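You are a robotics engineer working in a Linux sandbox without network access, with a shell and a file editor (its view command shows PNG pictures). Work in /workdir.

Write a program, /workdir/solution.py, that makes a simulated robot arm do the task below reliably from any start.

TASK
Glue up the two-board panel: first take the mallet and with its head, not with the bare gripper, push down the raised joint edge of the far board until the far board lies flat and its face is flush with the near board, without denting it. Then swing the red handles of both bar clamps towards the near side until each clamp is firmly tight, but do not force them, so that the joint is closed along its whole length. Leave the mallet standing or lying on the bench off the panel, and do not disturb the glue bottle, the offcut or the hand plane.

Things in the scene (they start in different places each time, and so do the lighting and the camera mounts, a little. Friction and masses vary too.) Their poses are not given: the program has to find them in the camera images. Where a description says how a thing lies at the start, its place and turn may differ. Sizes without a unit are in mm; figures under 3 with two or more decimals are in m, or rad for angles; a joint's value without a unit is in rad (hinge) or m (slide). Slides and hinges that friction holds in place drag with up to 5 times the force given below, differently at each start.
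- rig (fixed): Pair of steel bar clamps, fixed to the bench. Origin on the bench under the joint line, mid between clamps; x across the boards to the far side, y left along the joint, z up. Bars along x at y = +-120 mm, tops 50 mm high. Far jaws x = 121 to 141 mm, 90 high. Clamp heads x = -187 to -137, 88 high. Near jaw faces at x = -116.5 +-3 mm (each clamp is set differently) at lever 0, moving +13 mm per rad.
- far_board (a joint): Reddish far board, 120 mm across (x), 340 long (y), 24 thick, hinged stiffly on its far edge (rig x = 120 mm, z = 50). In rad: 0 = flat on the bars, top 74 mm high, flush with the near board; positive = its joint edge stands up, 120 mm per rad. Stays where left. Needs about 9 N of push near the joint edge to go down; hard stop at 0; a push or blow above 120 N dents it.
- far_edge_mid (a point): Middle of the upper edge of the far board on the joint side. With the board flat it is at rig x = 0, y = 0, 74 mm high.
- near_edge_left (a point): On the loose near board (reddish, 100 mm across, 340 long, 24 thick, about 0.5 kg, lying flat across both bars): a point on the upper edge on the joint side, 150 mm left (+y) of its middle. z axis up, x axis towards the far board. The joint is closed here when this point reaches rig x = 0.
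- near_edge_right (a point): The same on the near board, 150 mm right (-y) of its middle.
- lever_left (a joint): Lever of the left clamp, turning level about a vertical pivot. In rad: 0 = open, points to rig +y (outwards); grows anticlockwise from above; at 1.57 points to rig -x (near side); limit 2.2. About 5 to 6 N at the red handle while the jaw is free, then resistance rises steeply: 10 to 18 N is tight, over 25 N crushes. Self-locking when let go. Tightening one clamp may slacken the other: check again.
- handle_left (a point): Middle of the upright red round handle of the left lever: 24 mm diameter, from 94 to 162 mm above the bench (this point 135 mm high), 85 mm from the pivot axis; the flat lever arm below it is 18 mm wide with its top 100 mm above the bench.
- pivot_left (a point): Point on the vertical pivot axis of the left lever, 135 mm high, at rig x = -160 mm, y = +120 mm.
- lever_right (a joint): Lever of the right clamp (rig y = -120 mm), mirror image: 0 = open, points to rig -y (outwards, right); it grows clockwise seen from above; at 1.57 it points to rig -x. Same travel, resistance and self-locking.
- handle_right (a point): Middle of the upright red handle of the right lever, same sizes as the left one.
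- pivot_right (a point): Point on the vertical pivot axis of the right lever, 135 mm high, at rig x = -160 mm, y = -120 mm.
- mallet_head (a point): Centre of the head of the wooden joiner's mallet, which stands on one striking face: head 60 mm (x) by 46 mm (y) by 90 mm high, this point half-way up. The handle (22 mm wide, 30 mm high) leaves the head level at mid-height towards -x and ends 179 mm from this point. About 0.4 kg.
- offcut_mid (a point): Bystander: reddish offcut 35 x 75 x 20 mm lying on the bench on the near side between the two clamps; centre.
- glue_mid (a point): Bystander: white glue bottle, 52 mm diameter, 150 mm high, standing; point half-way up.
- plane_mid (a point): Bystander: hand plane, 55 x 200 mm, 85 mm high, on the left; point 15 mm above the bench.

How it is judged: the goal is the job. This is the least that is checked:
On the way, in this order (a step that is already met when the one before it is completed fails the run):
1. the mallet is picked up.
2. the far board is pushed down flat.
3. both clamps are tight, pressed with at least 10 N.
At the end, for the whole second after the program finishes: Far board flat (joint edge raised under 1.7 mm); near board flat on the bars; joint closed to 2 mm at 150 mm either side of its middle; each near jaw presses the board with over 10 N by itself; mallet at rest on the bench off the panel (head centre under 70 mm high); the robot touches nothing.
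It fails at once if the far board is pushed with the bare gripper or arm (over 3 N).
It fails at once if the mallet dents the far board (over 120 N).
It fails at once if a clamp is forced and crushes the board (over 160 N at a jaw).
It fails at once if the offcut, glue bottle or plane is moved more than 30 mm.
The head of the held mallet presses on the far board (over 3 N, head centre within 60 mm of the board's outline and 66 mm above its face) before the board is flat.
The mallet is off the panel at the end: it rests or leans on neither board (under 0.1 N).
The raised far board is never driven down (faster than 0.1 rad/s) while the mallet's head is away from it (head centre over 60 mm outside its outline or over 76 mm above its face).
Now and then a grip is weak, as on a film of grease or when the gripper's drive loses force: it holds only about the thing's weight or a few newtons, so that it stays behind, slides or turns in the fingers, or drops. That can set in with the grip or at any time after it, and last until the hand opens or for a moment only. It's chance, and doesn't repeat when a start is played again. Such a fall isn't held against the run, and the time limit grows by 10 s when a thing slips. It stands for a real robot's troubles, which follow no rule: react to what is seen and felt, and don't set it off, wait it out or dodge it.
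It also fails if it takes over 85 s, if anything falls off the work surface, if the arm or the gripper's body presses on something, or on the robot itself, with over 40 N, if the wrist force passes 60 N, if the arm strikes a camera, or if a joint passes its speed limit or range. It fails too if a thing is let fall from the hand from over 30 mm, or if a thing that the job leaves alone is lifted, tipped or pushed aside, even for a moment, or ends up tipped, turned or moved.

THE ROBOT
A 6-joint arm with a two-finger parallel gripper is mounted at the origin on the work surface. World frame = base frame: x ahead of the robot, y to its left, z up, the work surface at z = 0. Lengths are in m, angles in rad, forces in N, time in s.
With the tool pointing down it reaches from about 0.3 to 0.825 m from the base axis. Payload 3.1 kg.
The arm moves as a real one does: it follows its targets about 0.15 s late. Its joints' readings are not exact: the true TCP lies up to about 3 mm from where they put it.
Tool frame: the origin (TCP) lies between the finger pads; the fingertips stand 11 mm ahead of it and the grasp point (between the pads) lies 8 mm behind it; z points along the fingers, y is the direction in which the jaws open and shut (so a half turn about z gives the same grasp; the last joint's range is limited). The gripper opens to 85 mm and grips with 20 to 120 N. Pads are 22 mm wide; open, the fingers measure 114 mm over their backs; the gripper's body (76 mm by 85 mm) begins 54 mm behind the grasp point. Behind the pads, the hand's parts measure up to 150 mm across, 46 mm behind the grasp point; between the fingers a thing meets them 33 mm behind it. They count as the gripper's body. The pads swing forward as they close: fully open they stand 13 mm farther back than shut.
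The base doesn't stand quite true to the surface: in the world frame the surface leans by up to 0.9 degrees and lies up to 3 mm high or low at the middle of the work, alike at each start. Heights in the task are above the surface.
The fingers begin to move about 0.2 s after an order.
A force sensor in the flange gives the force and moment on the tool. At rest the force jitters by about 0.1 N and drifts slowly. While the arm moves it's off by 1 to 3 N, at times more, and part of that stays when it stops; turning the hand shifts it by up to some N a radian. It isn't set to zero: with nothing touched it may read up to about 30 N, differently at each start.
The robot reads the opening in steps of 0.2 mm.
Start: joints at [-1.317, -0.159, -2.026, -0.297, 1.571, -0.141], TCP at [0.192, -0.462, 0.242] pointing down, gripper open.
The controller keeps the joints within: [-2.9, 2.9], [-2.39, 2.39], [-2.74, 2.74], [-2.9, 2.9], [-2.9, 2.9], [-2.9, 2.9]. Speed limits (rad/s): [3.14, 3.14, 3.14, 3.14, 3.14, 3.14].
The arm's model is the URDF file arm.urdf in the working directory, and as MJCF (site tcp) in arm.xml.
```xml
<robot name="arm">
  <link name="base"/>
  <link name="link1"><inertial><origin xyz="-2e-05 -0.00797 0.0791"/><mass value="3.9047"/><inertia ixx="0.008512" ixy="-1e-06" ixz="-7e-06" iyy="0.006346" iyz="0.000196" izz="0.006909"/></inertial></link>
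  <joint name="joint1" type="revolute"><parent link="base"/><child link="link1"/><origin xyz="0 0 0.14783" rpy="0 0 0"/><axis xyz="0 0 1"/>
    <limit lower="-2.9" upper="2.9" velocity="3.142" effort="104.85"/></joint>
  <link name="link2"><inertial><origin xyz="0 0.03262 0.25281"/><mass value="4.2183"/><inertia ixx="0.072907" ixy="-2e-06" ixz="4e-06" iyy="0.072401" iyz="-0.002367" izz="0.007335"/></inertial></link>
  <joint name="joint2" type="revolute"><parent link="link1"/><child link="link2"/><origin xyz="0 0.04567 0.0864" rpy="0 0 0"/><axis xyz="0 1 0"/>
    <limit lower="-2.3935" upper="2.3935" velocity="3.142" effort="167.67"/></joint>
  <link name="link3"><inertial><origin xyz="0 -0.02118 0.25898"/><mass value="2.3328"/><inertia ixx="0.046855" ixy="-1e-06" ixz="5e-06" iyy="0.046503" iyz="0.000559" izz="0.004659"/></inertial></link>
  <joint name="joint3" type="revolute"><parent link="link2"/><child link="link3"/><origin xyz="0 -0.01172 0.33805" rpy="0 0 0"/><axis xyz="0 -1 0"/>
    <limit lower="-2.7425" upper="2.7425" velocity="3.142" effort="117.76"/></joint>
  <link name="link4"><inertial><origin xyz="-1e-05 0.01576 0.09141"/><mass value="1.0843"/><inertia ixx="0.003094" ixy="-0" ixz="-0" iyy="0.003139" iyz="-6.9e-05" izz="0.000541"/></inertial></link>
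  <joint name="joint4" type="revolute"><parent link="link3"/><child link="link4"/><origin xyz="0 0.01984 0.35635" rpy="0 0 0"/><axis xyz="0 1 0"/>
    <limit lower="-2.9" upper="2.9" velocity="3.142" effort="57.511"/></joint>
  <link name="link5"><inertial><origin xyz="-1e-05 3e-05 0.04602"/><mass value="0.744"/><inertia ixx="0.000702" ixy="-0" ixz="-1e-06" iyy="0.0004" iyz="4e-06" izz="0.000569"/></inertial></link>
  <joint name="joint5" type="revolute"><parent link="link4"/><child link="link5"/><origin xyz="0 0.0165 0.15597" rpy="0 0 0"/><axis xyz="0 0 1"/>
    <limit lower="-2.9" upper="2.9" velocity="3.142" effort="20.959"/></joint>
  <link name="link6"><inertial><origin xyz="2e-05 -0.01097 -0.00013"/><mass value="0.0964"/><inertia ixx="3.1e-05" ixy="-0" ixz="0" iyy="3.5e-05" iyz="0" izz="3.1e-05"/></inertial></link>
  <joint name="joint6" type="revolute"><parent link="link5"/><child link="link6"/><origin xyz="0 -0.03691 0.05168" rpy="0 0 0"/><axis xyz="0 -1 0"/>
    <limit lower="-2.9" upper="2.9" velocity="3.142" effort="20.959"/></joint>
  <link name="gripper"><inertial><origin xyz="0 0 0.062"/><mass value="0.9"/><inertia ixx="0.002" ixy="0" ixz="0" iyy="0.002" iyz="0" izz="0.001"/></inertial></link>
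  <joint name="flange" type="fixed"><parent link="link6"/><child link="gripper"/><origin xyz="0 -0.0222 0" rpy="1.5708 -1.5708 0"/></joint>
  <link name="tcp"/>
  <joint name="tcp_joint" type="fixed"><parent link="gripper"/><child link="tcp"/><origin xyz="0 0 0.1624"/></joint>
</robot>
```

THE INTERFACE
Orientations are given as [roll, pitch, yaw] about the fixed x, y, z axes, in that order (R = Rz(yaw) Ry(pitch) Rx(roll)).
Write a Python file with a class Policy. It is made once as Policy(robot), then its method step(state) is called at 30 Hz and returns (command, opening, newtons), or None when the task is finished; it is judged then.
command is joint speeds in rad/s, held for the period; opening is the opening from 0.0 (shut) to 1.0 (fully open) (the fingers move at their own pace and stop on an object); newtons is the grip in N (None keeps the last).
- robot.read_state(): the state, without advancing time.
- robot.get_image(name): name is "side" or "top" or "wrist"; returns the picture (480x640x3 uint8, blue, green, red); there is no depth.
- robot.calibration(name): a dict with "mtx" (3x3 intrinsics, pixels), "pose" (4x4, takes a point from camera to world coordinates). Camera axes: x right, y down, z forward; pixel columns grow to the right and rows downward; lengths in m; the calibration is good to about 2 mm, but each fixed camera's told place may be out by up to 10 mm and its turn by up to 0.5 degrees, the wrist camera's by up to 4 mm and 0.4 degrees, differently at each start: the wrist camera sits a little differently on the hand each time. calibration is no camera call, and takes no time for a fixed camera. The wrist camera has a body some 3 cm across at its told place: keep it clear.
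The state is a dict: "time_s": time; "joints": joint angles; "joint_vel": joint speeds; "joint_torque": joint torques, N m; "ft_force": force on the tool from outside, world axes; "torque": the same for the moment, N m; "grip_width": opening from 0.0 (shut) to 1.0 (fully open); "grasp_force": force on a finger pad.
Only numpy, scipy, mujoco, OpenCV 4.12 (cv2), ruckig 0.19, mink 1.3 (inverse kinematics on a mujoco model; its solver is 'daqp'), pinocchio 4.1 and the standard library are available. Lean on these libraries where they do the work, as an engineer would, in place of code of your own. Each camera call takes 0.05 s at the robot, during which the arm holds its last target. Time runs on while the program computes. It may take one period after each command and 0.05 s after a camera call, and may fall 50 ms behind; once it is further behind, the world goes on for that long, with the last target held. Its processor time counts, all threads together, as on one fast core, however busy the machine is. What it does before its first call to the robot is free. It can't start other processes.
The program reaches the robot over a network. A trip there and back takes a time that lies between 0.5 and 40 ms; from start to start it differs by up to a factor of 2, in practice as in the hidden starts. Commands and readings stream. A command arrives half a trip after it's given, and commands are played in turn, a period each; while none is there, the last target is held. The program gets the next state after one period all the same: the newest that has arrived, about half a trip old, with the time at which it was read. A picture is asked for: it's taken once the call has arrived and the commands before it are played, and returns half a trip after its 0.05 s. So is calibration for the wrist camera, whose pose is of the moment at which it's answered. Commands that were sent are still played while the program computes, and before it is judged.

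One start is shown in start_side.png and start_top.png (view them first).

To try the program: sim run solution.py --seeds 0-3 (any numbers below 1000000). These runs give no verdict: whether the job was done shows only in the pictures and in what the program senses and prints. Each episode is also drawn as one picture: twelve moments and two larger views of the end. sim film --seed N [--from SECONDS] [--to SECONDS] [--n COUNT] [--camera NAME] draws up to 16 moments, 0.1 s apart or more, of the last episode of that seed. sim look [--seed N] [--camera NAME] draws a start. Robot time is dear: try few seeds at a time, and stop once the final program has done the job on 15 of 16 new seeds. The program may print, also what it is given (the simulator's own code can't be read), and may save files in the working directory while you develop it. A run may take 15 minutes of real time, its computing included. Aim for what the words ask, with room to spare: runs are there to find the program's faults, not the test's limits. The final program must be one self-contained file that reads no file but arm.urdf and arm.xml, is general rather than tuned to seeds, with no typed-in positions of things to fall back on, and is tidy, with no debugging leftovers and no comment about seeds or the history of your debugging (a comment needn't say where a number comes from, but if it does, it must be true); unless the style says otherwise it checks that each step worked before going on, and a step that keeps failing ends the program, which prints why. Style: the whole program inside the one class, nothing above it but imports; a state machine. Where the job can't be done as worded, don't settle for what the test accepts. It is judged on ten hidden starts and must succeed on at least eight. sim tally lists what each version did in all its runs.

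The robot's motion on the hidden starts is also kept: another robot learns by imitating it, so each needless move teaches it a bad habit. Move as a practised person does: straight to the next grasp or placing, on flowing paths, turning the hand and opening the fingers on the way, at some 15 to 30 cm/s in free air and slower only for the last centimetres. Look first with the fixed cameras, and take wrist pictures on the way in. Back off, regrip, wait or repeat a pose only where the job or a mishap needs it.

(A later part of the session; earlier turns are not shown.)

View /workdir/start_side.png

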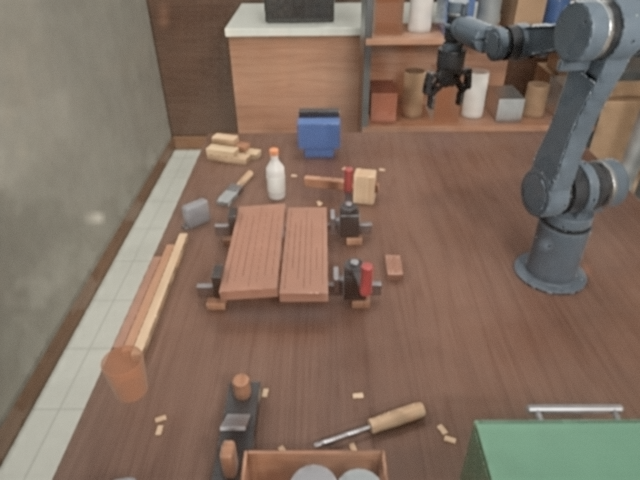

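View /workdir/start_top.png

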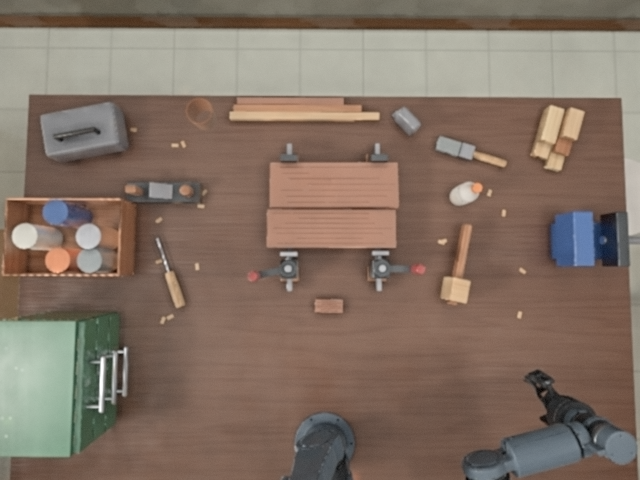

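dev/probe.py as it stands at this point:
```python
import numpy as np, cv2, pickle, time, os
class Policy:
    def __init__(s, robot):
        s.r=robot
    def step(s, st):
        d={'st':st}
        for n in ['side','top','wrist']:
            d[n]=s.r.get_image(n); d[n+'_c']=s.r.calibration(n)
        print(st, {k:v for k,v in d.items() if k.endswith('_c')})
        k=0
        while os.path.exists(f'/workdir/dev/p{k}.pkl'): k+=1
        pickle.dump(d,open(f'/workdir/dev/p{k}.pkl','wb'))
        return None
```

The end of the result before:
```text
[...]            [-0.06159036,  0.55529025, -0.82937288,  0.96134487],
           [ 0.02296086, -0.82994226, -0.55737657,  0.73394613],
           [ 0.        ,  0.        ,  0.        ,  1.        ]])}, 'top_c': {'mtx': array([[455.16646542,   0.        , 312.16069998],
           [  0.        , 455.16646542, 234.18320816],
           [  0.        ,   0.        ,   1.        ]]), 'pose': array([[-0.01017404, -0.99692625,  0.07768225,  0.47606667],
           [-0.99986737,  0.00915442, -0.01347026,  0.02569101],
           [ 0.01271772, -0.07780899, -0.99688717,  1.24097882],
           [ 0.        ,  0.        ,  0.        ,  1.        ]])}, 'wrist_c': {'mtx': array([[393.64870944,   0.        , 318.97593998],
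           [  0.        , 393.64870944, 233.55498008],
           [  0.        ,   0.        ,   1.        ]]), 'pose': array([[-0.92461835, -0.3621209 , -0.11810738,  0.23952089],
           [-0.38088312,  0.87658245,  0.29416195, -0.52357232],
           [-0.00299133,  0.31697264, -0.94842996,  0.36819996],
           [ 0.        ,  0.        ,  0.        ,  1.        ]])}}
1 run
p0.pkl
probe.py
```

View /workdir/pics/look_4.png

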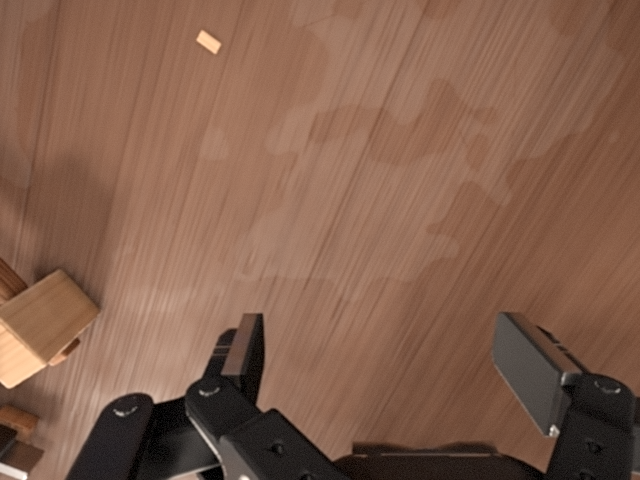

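```bash
cd /workdir; sed -i '/print(st/d' dev/probe.py; sim run dev/probe.py --seeds 1-11 | grep seed; cat > dev/m.py <<'E'
import pickle,cv2,numpy as np
D=[pickle.load(open(f'dev/p{k}.pkl','rb')) for k in range(12)]
for n in ['top','side']:
    im=[d[n][60:380,120:560] if n=='top' else d[n][100:420,100:540] for d in D]
    cv2.imwrite(f'dev/{n}.png',np.vstack([np.hstack(im[i*4:i*4+4]) for i in range(3)]))
for d in D: print(d['top_c']['pose'][:3,3].round(3),d['side_c']['pose'][:3,3].round(3),d['top_c']['mtx'][0,0],d['st']['joints'].round(3))
E
python3 dev/m.py
```

View /workdir/dev/top.png

View /workdir/dev/side.png

```text
seed 1: ran (1.46 s)
seed 2: ran (1.46 s)
seed 3: ran (1.46 s)
seed 4: ran (1.45 s)
seed 5: ran (1.46 s)
seed 6: ran (1.46 s)
seed 7: ran (1.46 s)
seed 8: ran (1.46 s)
seed 9: ran (1.45 s)
seed 10: ran (1.46 s)
seed 11: ran (1.46 s)
[0.476 0.026 1.241] [0.52  0.961 0.734] 455.1664654229428 [-1.32  -0.158 -2.033 -0.289  1.572 -0.141]
[0.469 0.053 1.268] [0.517 0.982 0.771] 455.1664654229428 [-1.32  -0.158 -2.033 -0.289  1.572 -0.141]
[0.454 0.038 1.259] [0.52  0.975 0.749] 455.1664654229428 [-1.32  -0.158 -2.033 -0.289  1.572 -0.141]
[0.481 0.037 1.269] [0.499 0.989 0.736] 455.1664654229428 [-1.32  -0.158 -2.033 -0.289  1.572 -0.141]
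[0.456 0.024 1.261] [0.535 0.947 0.764] 455.1664654229428 [-1.32  -0.158 -2.033 -0.289  1.572 -0.141]
[0.466 0.048 1.249] [0.5   0.972 0.756] 455.1664654229428 [-1.32  -0.158 -2.033 -0.289  1.572 -0.141]
[0.491 0.023 1.255] [0.518 0.966 0.75 ] 455.1664654229428 [-1.32  -0.158 -2.033 -0.289  1.572 -0.141]
[0.449 0.026 1.244] [0.5   0.96  0.757] 455.1664654229428 [-1.32  -0.158 -2.033 -0.289  1.572 -0.141]
[0.488 0.043 1.258] [0.533 0.961 0.775] 455.1664654229428 [-1.32  -0.158 -2.033 -0.289  1.572 -0.141]
[0.469 0.038 1.265] [0.532 0.979 0.755] 455.1664654229428 [-1.32  -0.158 -2.033 -0.289  1.572 -0.141]
[0.493 0.025 1.27 ] [0.537 0.984 0.775] 455.1664654229428 [-1.32  -0.158 -2.033 -0.289  1.572 -0.141]
[0.461 0.029 1.271] [0.528 0.959 0.781] 455.1664654229428 [-1.32  -0.158 -2.033 -0.289  1.572 -0.141]
```

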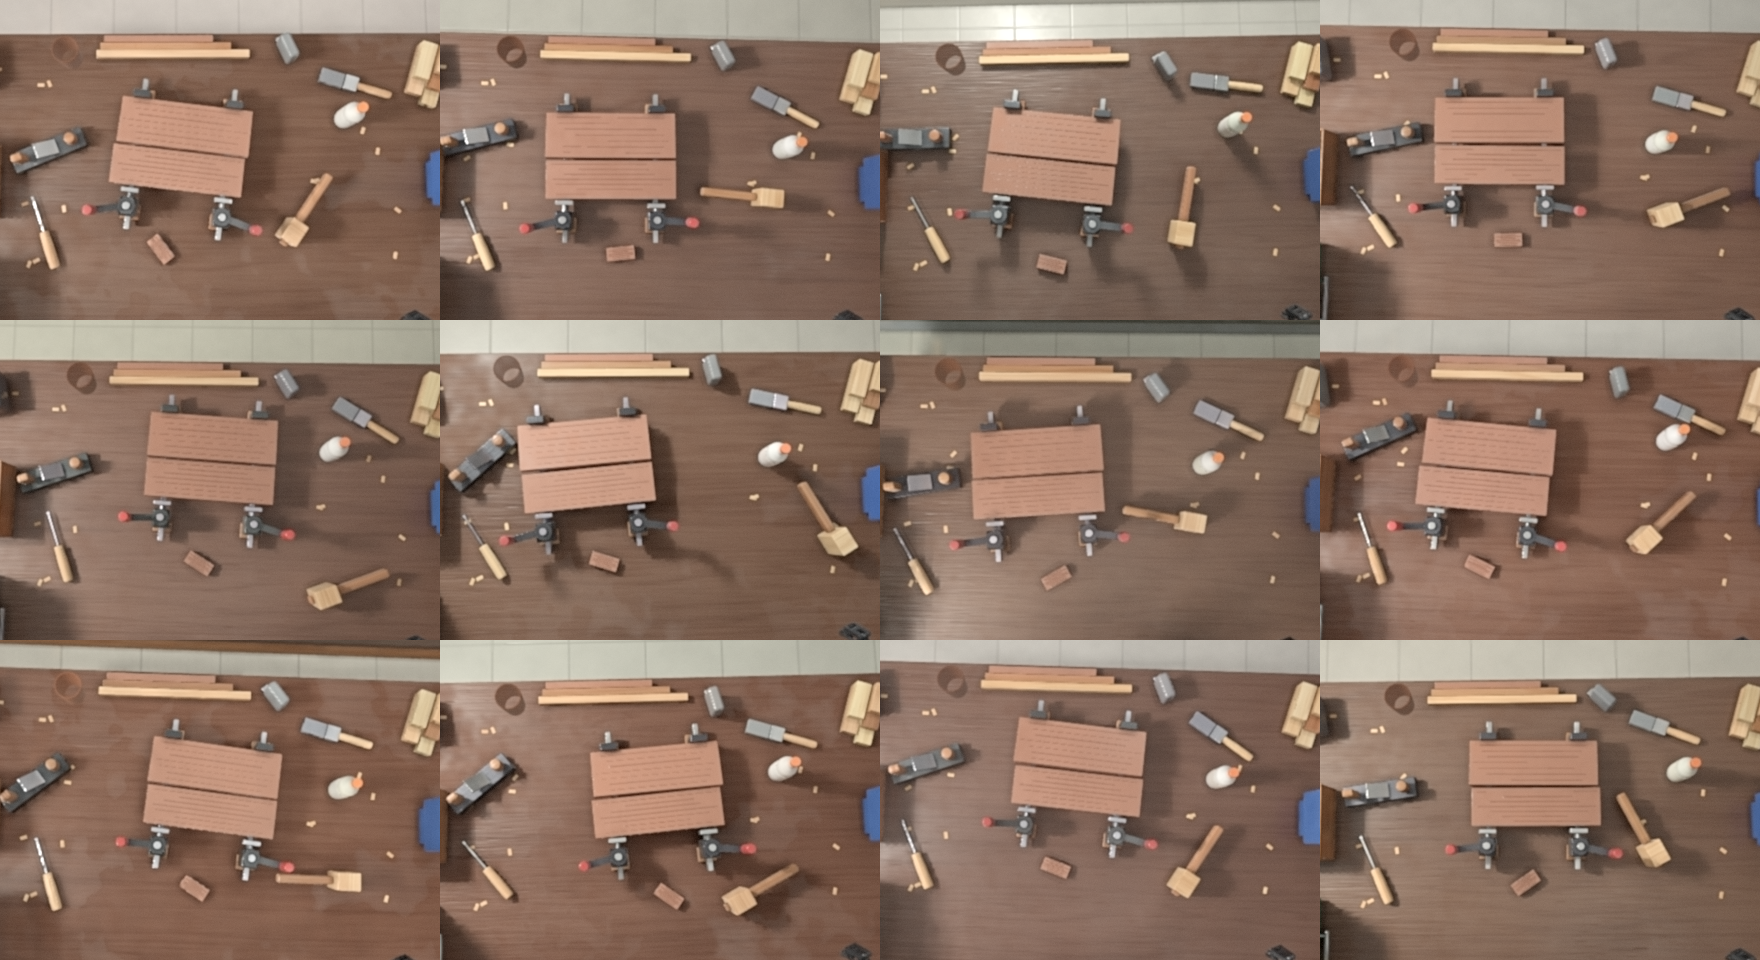

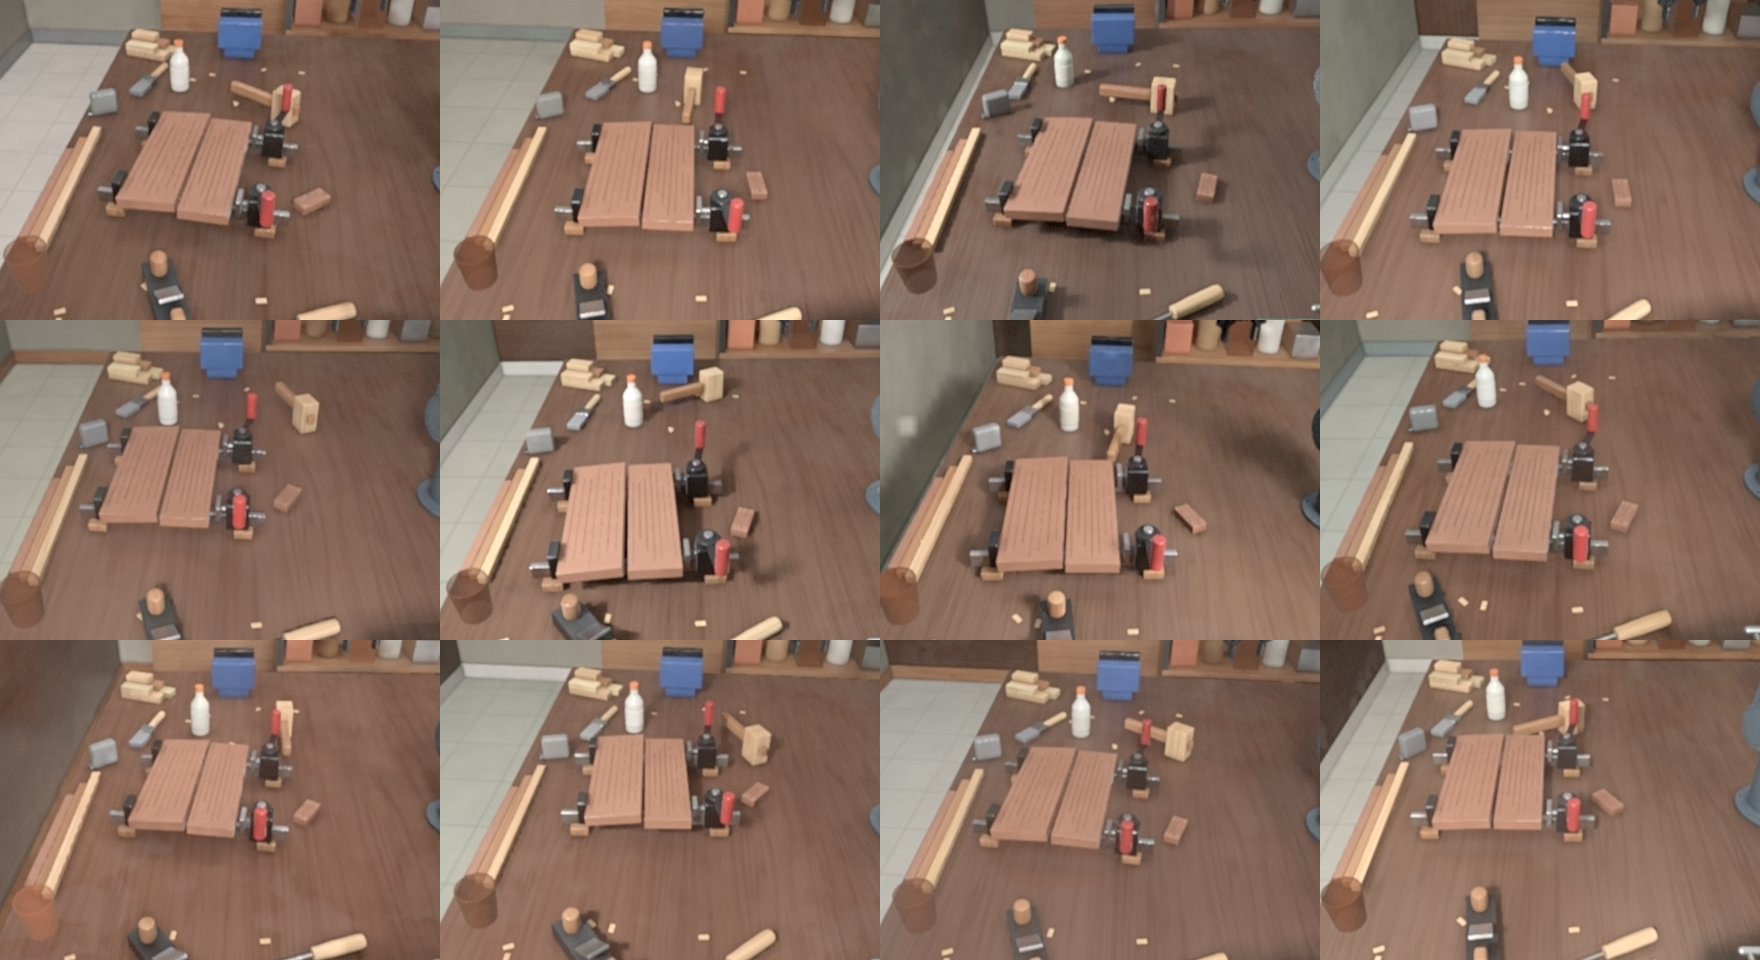

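```bash
cd /workdir; cat > dev/m.py <<'E'
import pickle,cv2,numpy as np
D=[pickle.load(open(f'dev/p{k}.pkl','rb')) for k in range(12)]
z=lambda a,f:cv2.resize(a,None,fx=f,fy=f,interpolation=cv2.INTER_CUBIC)
cv2.imwrite('dev/a.png',np.vstack([z(D[k]['top'][120:340,180:540],4) for k in (0,8)]))
cv2.imwrite('dev/b.png',np.vstack([z(D[k]['side'][130:370,170:450],4) for k in (5,)]))
cv2.imwrite('dev/c.png',np.vstack([np.hstack([z(D[i*4+j]['wrist'],.7) for j in range(4)]) for i in range(3)]))
E
python3 dev/m.py
```

View /workdir/dev/a.png

View /workdir/dev/b.png

View /workdir/dev/c.png

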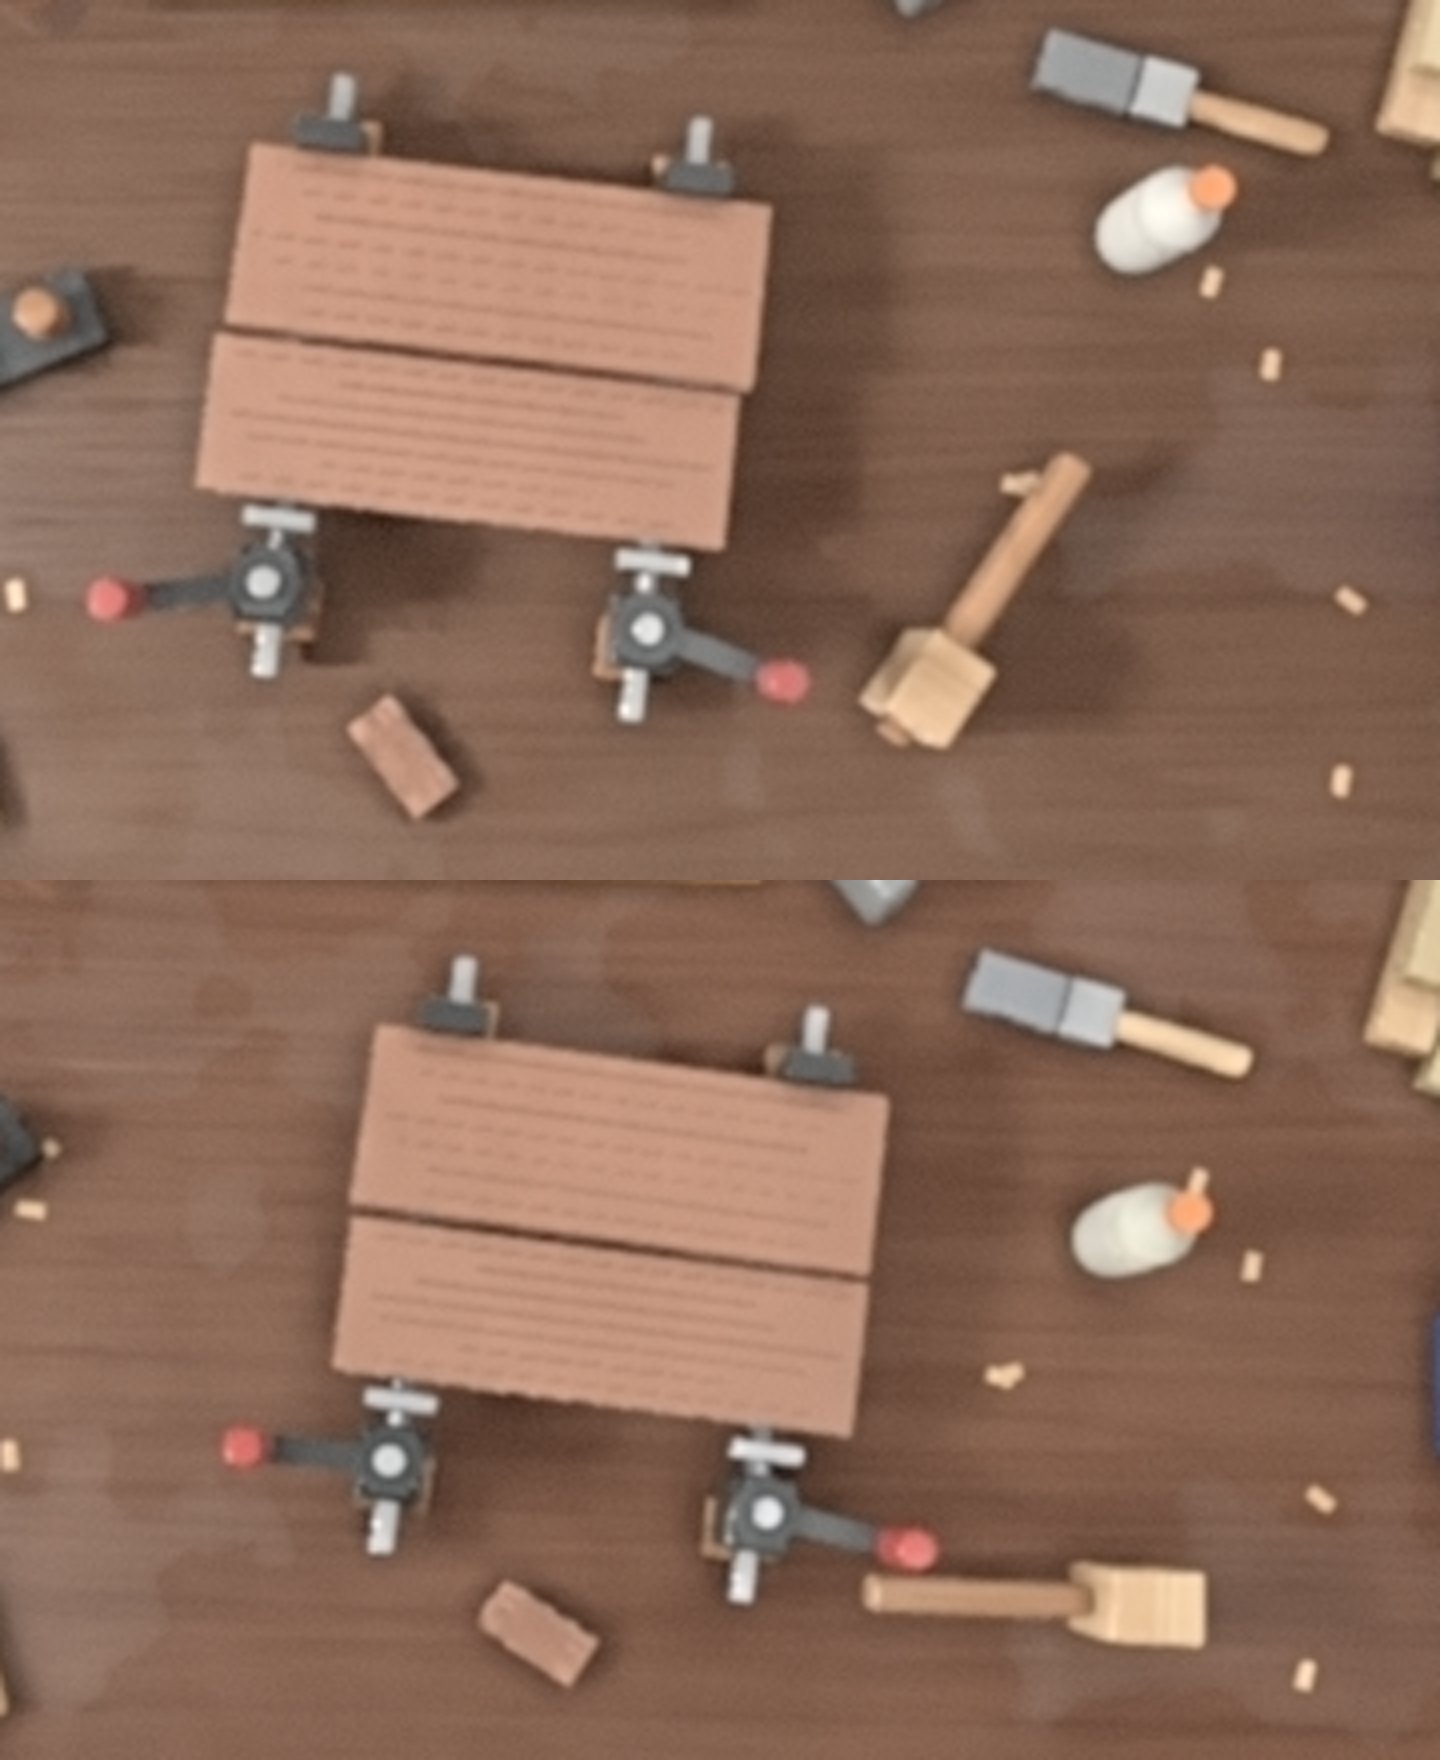

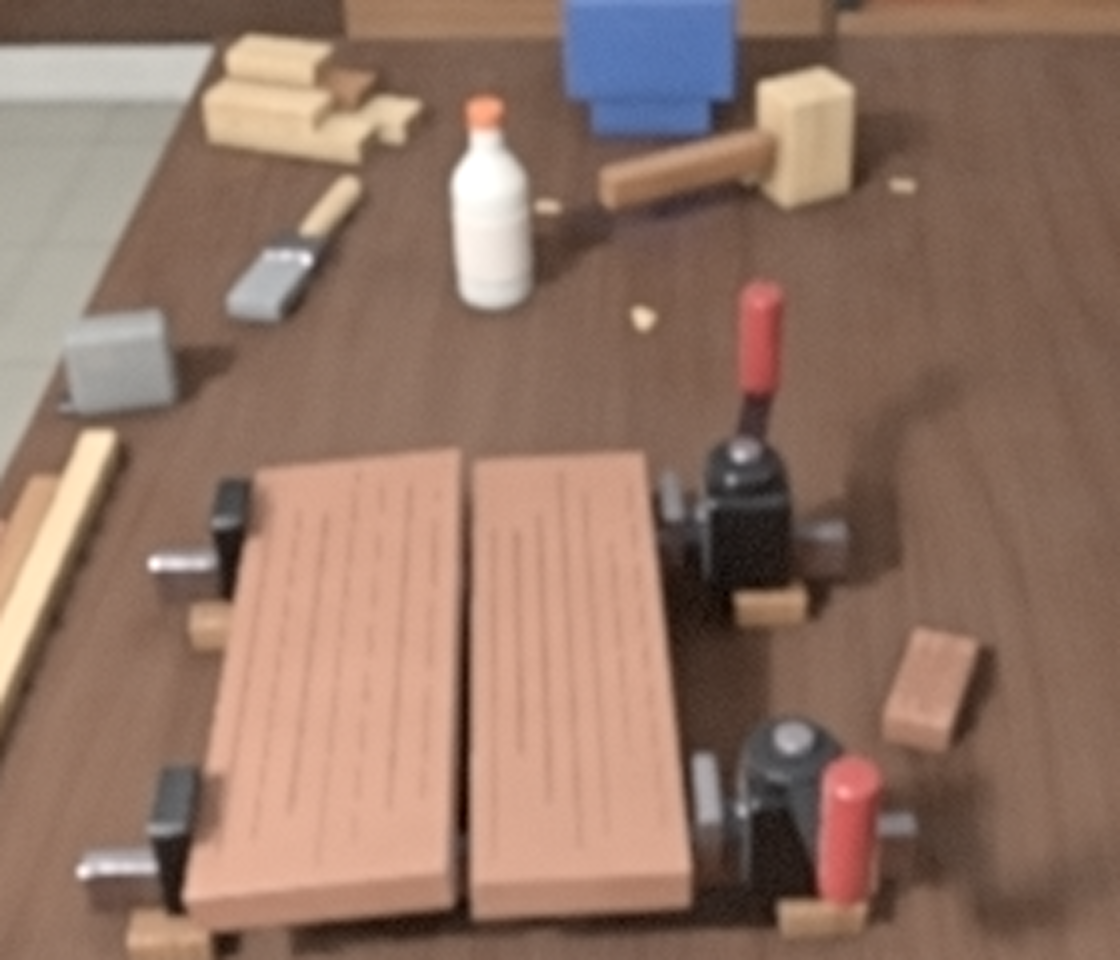

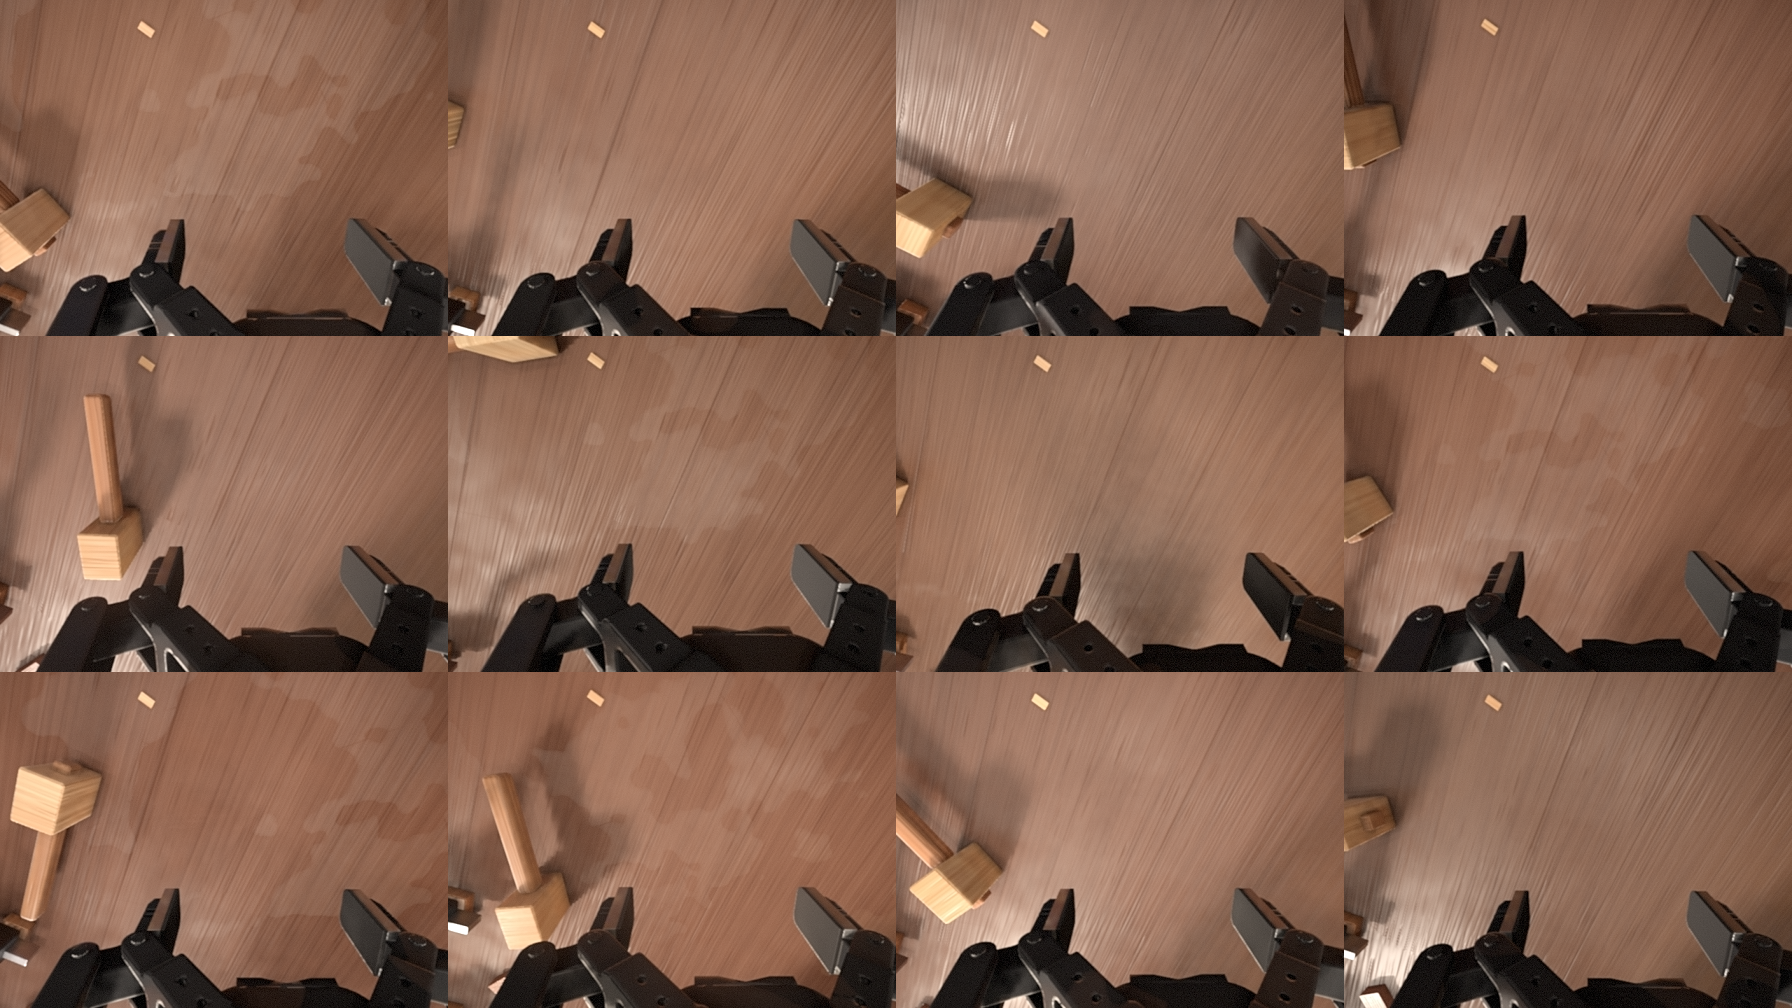

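```bash
cd /workdir; cat > dev/m.py <<'E'
import pickle,cv2,numpy as np,mujoco
np.set_printoptions(precision=4,suppress=True,linewidth=150)
D=[pickle.load(open(f'dev/p{k}.pkl','rb')) for k in range(12)]
m=mujoco.MjModel.from_xml_path('arm.xml');dd=mujoco.MjData(m)
out=[]
for d in D:
    dd.qpos[:]=d['st']['joints'];mujoco.mj_kinematics(m,dd)
    T=np.eye(4);T[:3,:3]=dd.site_xmat[0].reshape(3,3);T[:3,3]=dd.site_xpos[0]
    X=np.linalg.inv(T)@d['wrist_c']['pose']
    print(X[:3,3],X[:3,2],X[:3,0])
    im=d['wrist'].copy();K=d['wrist_c']['mtx']
    im=cv2.resize(im,None,fx=2,fy=2)
    for sx in(-1,1):
      for sy in(-1,1):
        p=np.linalg.inv(X)@[sx*.011,sy*.0425,-.002,1];u=K@p[:3]/p[2]
        cv2.circle(im,(int(u[0]*2+.5),int(u[1]*2+.5)),2,(0,255,0),-1)
    out.append(np.hstack([im[580:760,420:620],im[580:760,940:1140]]))
print(T,X)
cv2.imwrite('dev/a.png',np.vstack([np.hstack(out[i*4:i*4+4]) for i in range(3)]))
ims=[]
for k in (0,2,5,8):
    im=D[k]['top'][60:380,120:560]
    l=cv2.cvtColor(cv2.GaussianBlur(im,(0,0),.7),cv2.COLOR_BGR2HSV_FULL).astype(float)
    f=im.astype(float)
    ims.append(np.hstack([np.clip((l[...,0]+10)%256*5,0,255),np.clip(l[...,1]*1.7,0,255),np.clip((f[...,1]-f[...,0])*4,0,255),np.clip((f[...,2]-f[...,1])*3,0,255)]))
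cv2.imwrite('dev/b.png',np.vstack(ims).astype(np.uint8))
ims=[]
for k in (4,8,9,10):
    im=cv2.resize(D[k]['wrist'],None,fx=.7,fy=.7)
    l=cv2.cvtColor(cv2.GaussianBlur(im,(0,0),.7),cv2.COLOR_BGR2HSV_FULL).astype(float)
    f=im.astype(float)
    ims.append(np.hstack([np.clip((l[...,0]+10)%256*5,0,255),np.clip(l[...,1]*1.7,0,255),np.clip((f[...,1]-f[...,0])*4,0,255),np.clip((f[...,2]-f[...,1])*3,0,255)]))
cv2.imwrite('dev/c.png',np.vstack(ims).astype(np.uint8))
E
python3 dev/m.py
```

View /workdir/dev/a.png

View /workdir/dev/b.png

View /workdir/dev/c.png

```text
[ 0.0773 -0.0211 -0.1322] [-0.3036 -0.0001  0.9528] [-0.0009  1.     -0.0001]
[ 0.0773 -0.0211 -0.1322] [-0.3036 -0.0001  0.9528] [-0.0009  1.     -0.0001]
[ 0.0773 -0.0211 -0.1322] [-0.3036 -0.0001  0.9528] [-0.0009  1.     -0.0002]
[ 0.0773 -0.0211 -0.1322] [-0.3036 -0.0001  0.9528] [-0.0009  1.     -0.0002]
[ 0.0773 -0.0211 -0.1322] [-0.3036 -0.0001  0.9528] [-0.0009  1.     -0.0002]
[ 0.0773 -0.0211 -0.1322] [-0.3036 -0.0001  0.9528] [-0.0009  1.     -0.0002]
[ 0.0773 -0.0211 -0.1322] [-0.3036 -0.0001  0.9528] [-0.0009  1.     -0.0001]
[ 0.0773 -0.0211 -0.1322] [-0.3036 -0.0001  0.9528] [-0.0009  1.     -0.0002]
[ 0.0773 -0.0211 -0.1322] [-0.3036 -0.0001  0.9528] [-0.0009  1.     -0.0002]
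[ 0.0773 -0.0211 -0.1322] [-0.3036 -0.0001  0.9528] [-0.0009  1.     -0.0001]
[ 0.0773 -0.0211 -0.1322] [-0.3036 -0.0001  0.9528] [-0.0009  1.     -0.0002]
[ 0.0773 -0.0211 -0.1322] [-0.3036 -0.0001  0.9528] [-0.0009  1.     -0.0002]
[[ 0.3817 -0.9243 -0.0024  0.1902]
 [-0.9242 -0.3817  0.0142 -0.4583]
 [-0.0141 -0.0032 -0.9999  0.237 ]
 [ 0.      0.      0.      1.    ]] [[-0.0009 -0.9528 -0.3036  0.0773]
 [ 1.     -0.0009 -0.0001 -0.0211]
 [-0.0002 -0.3036  0.9528 -0.1322]
 [ 0.      0.      0.      1.    ]]
```

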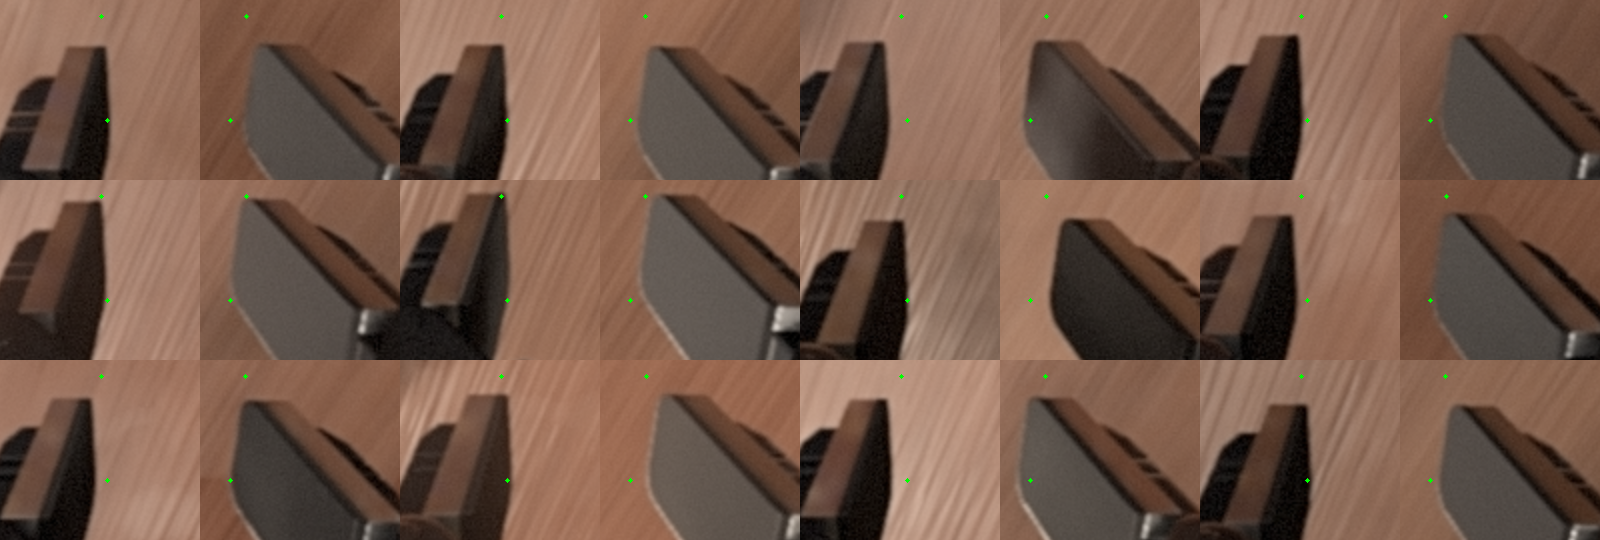

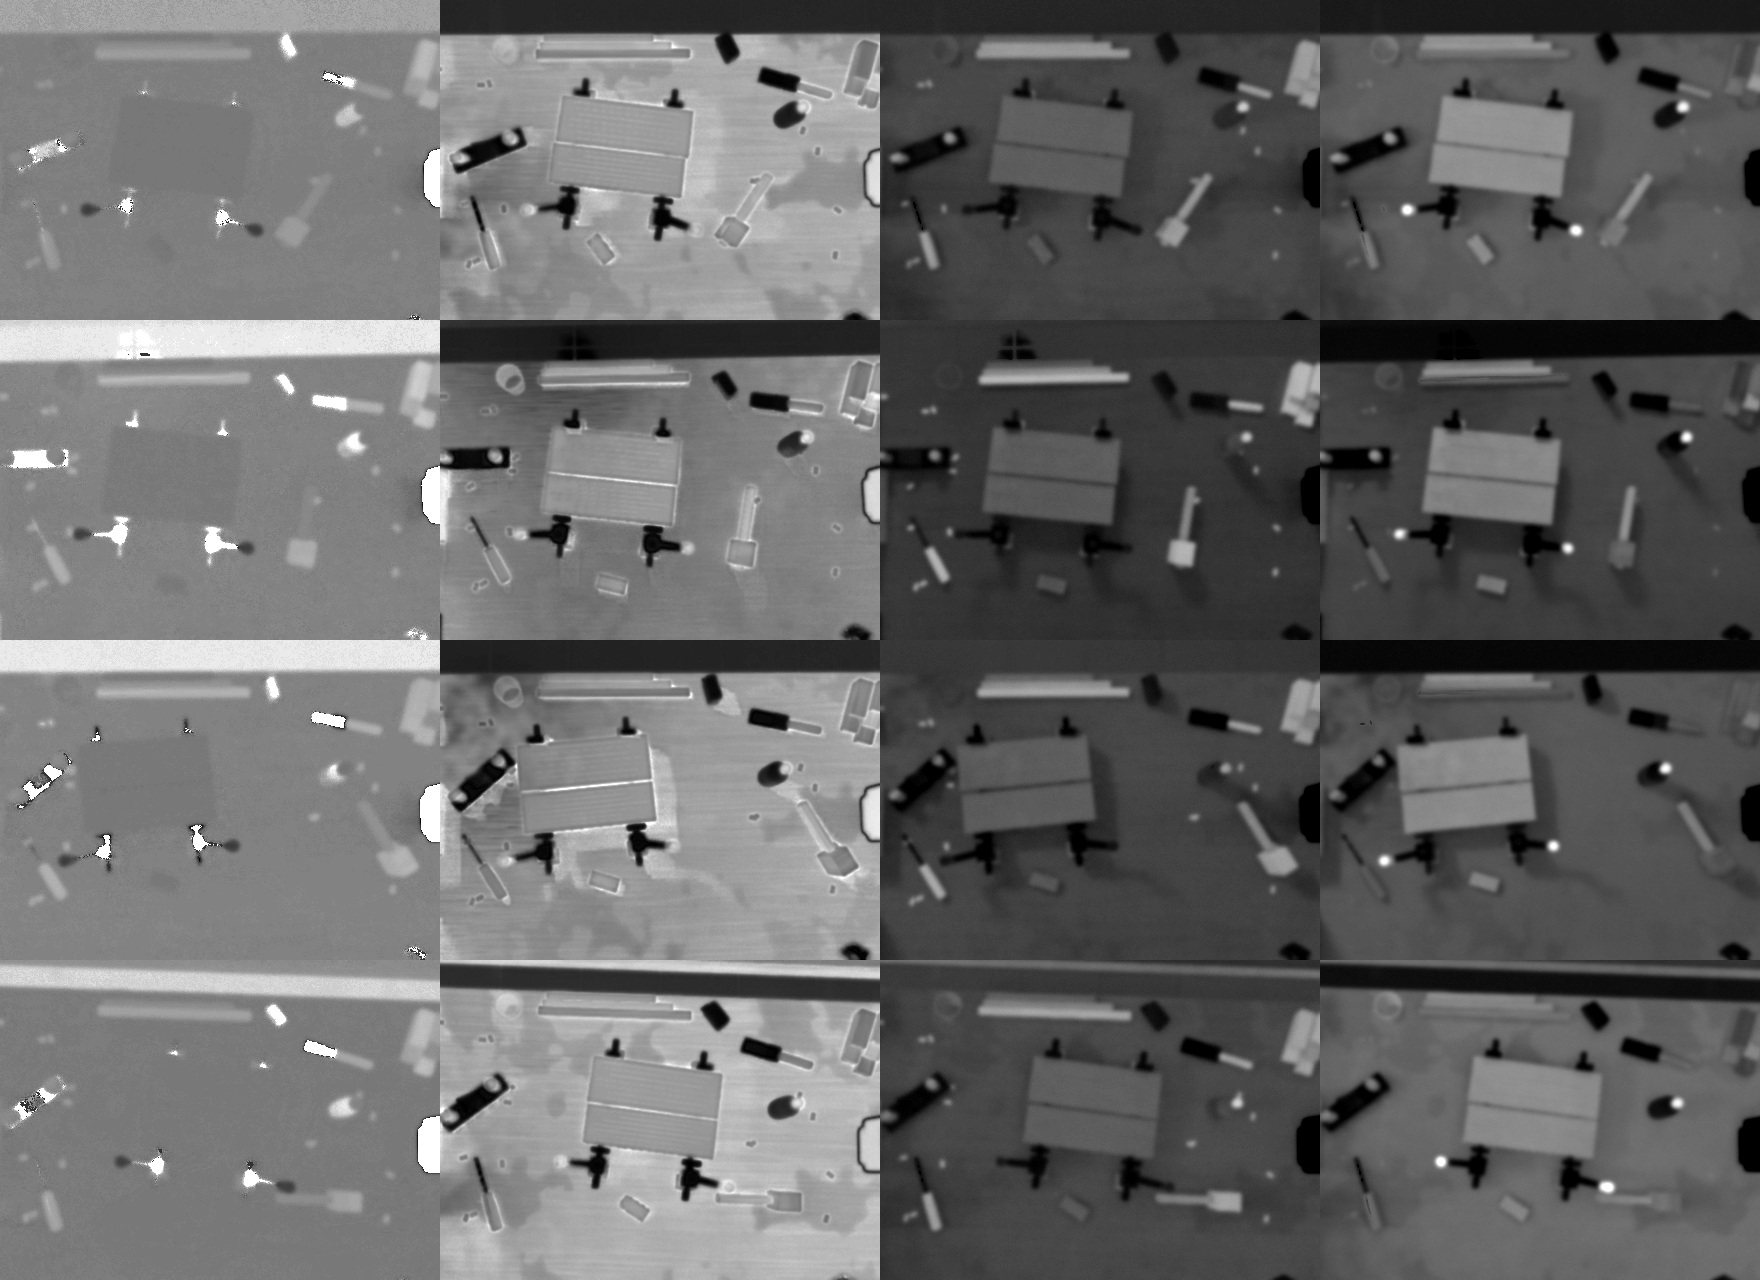

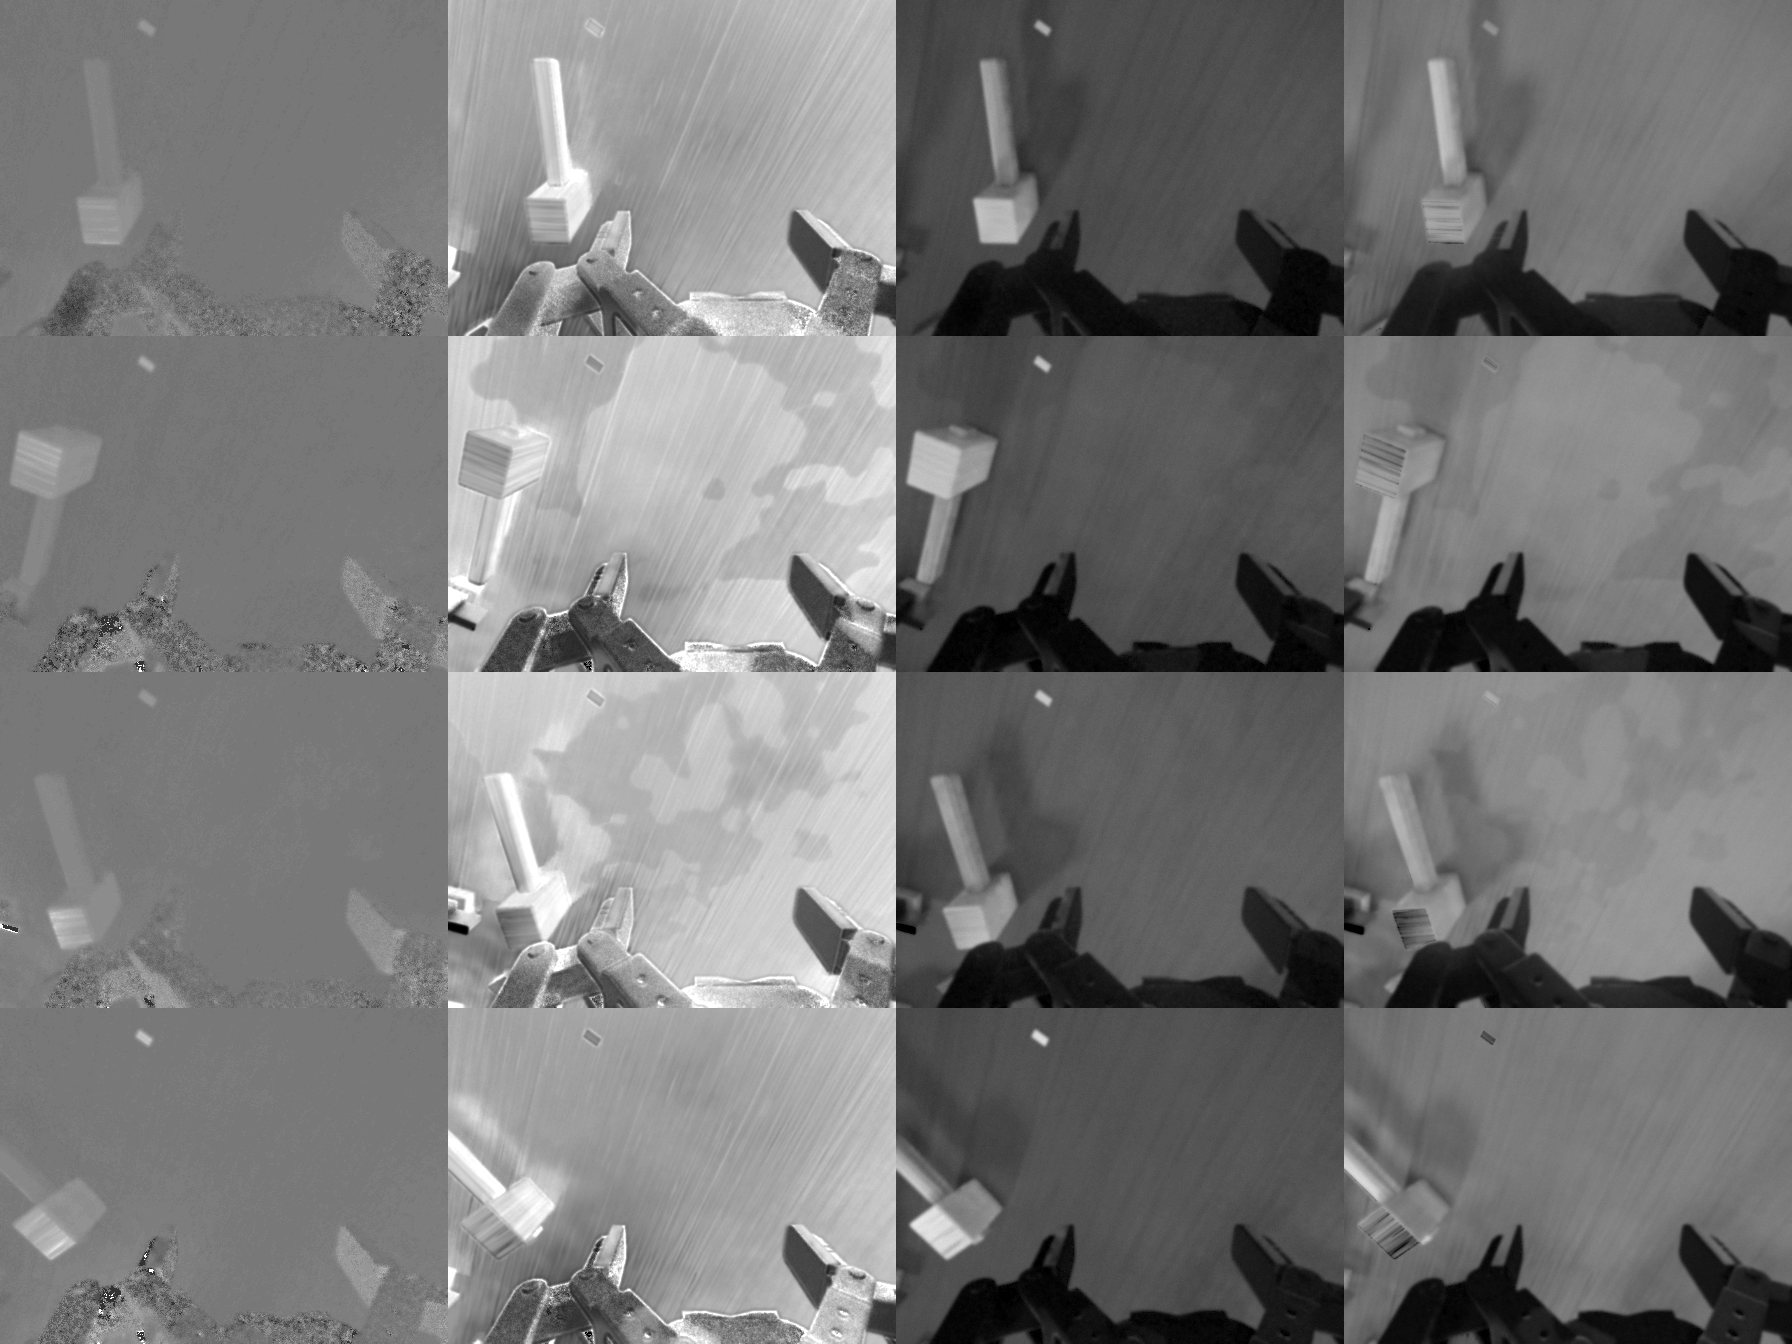

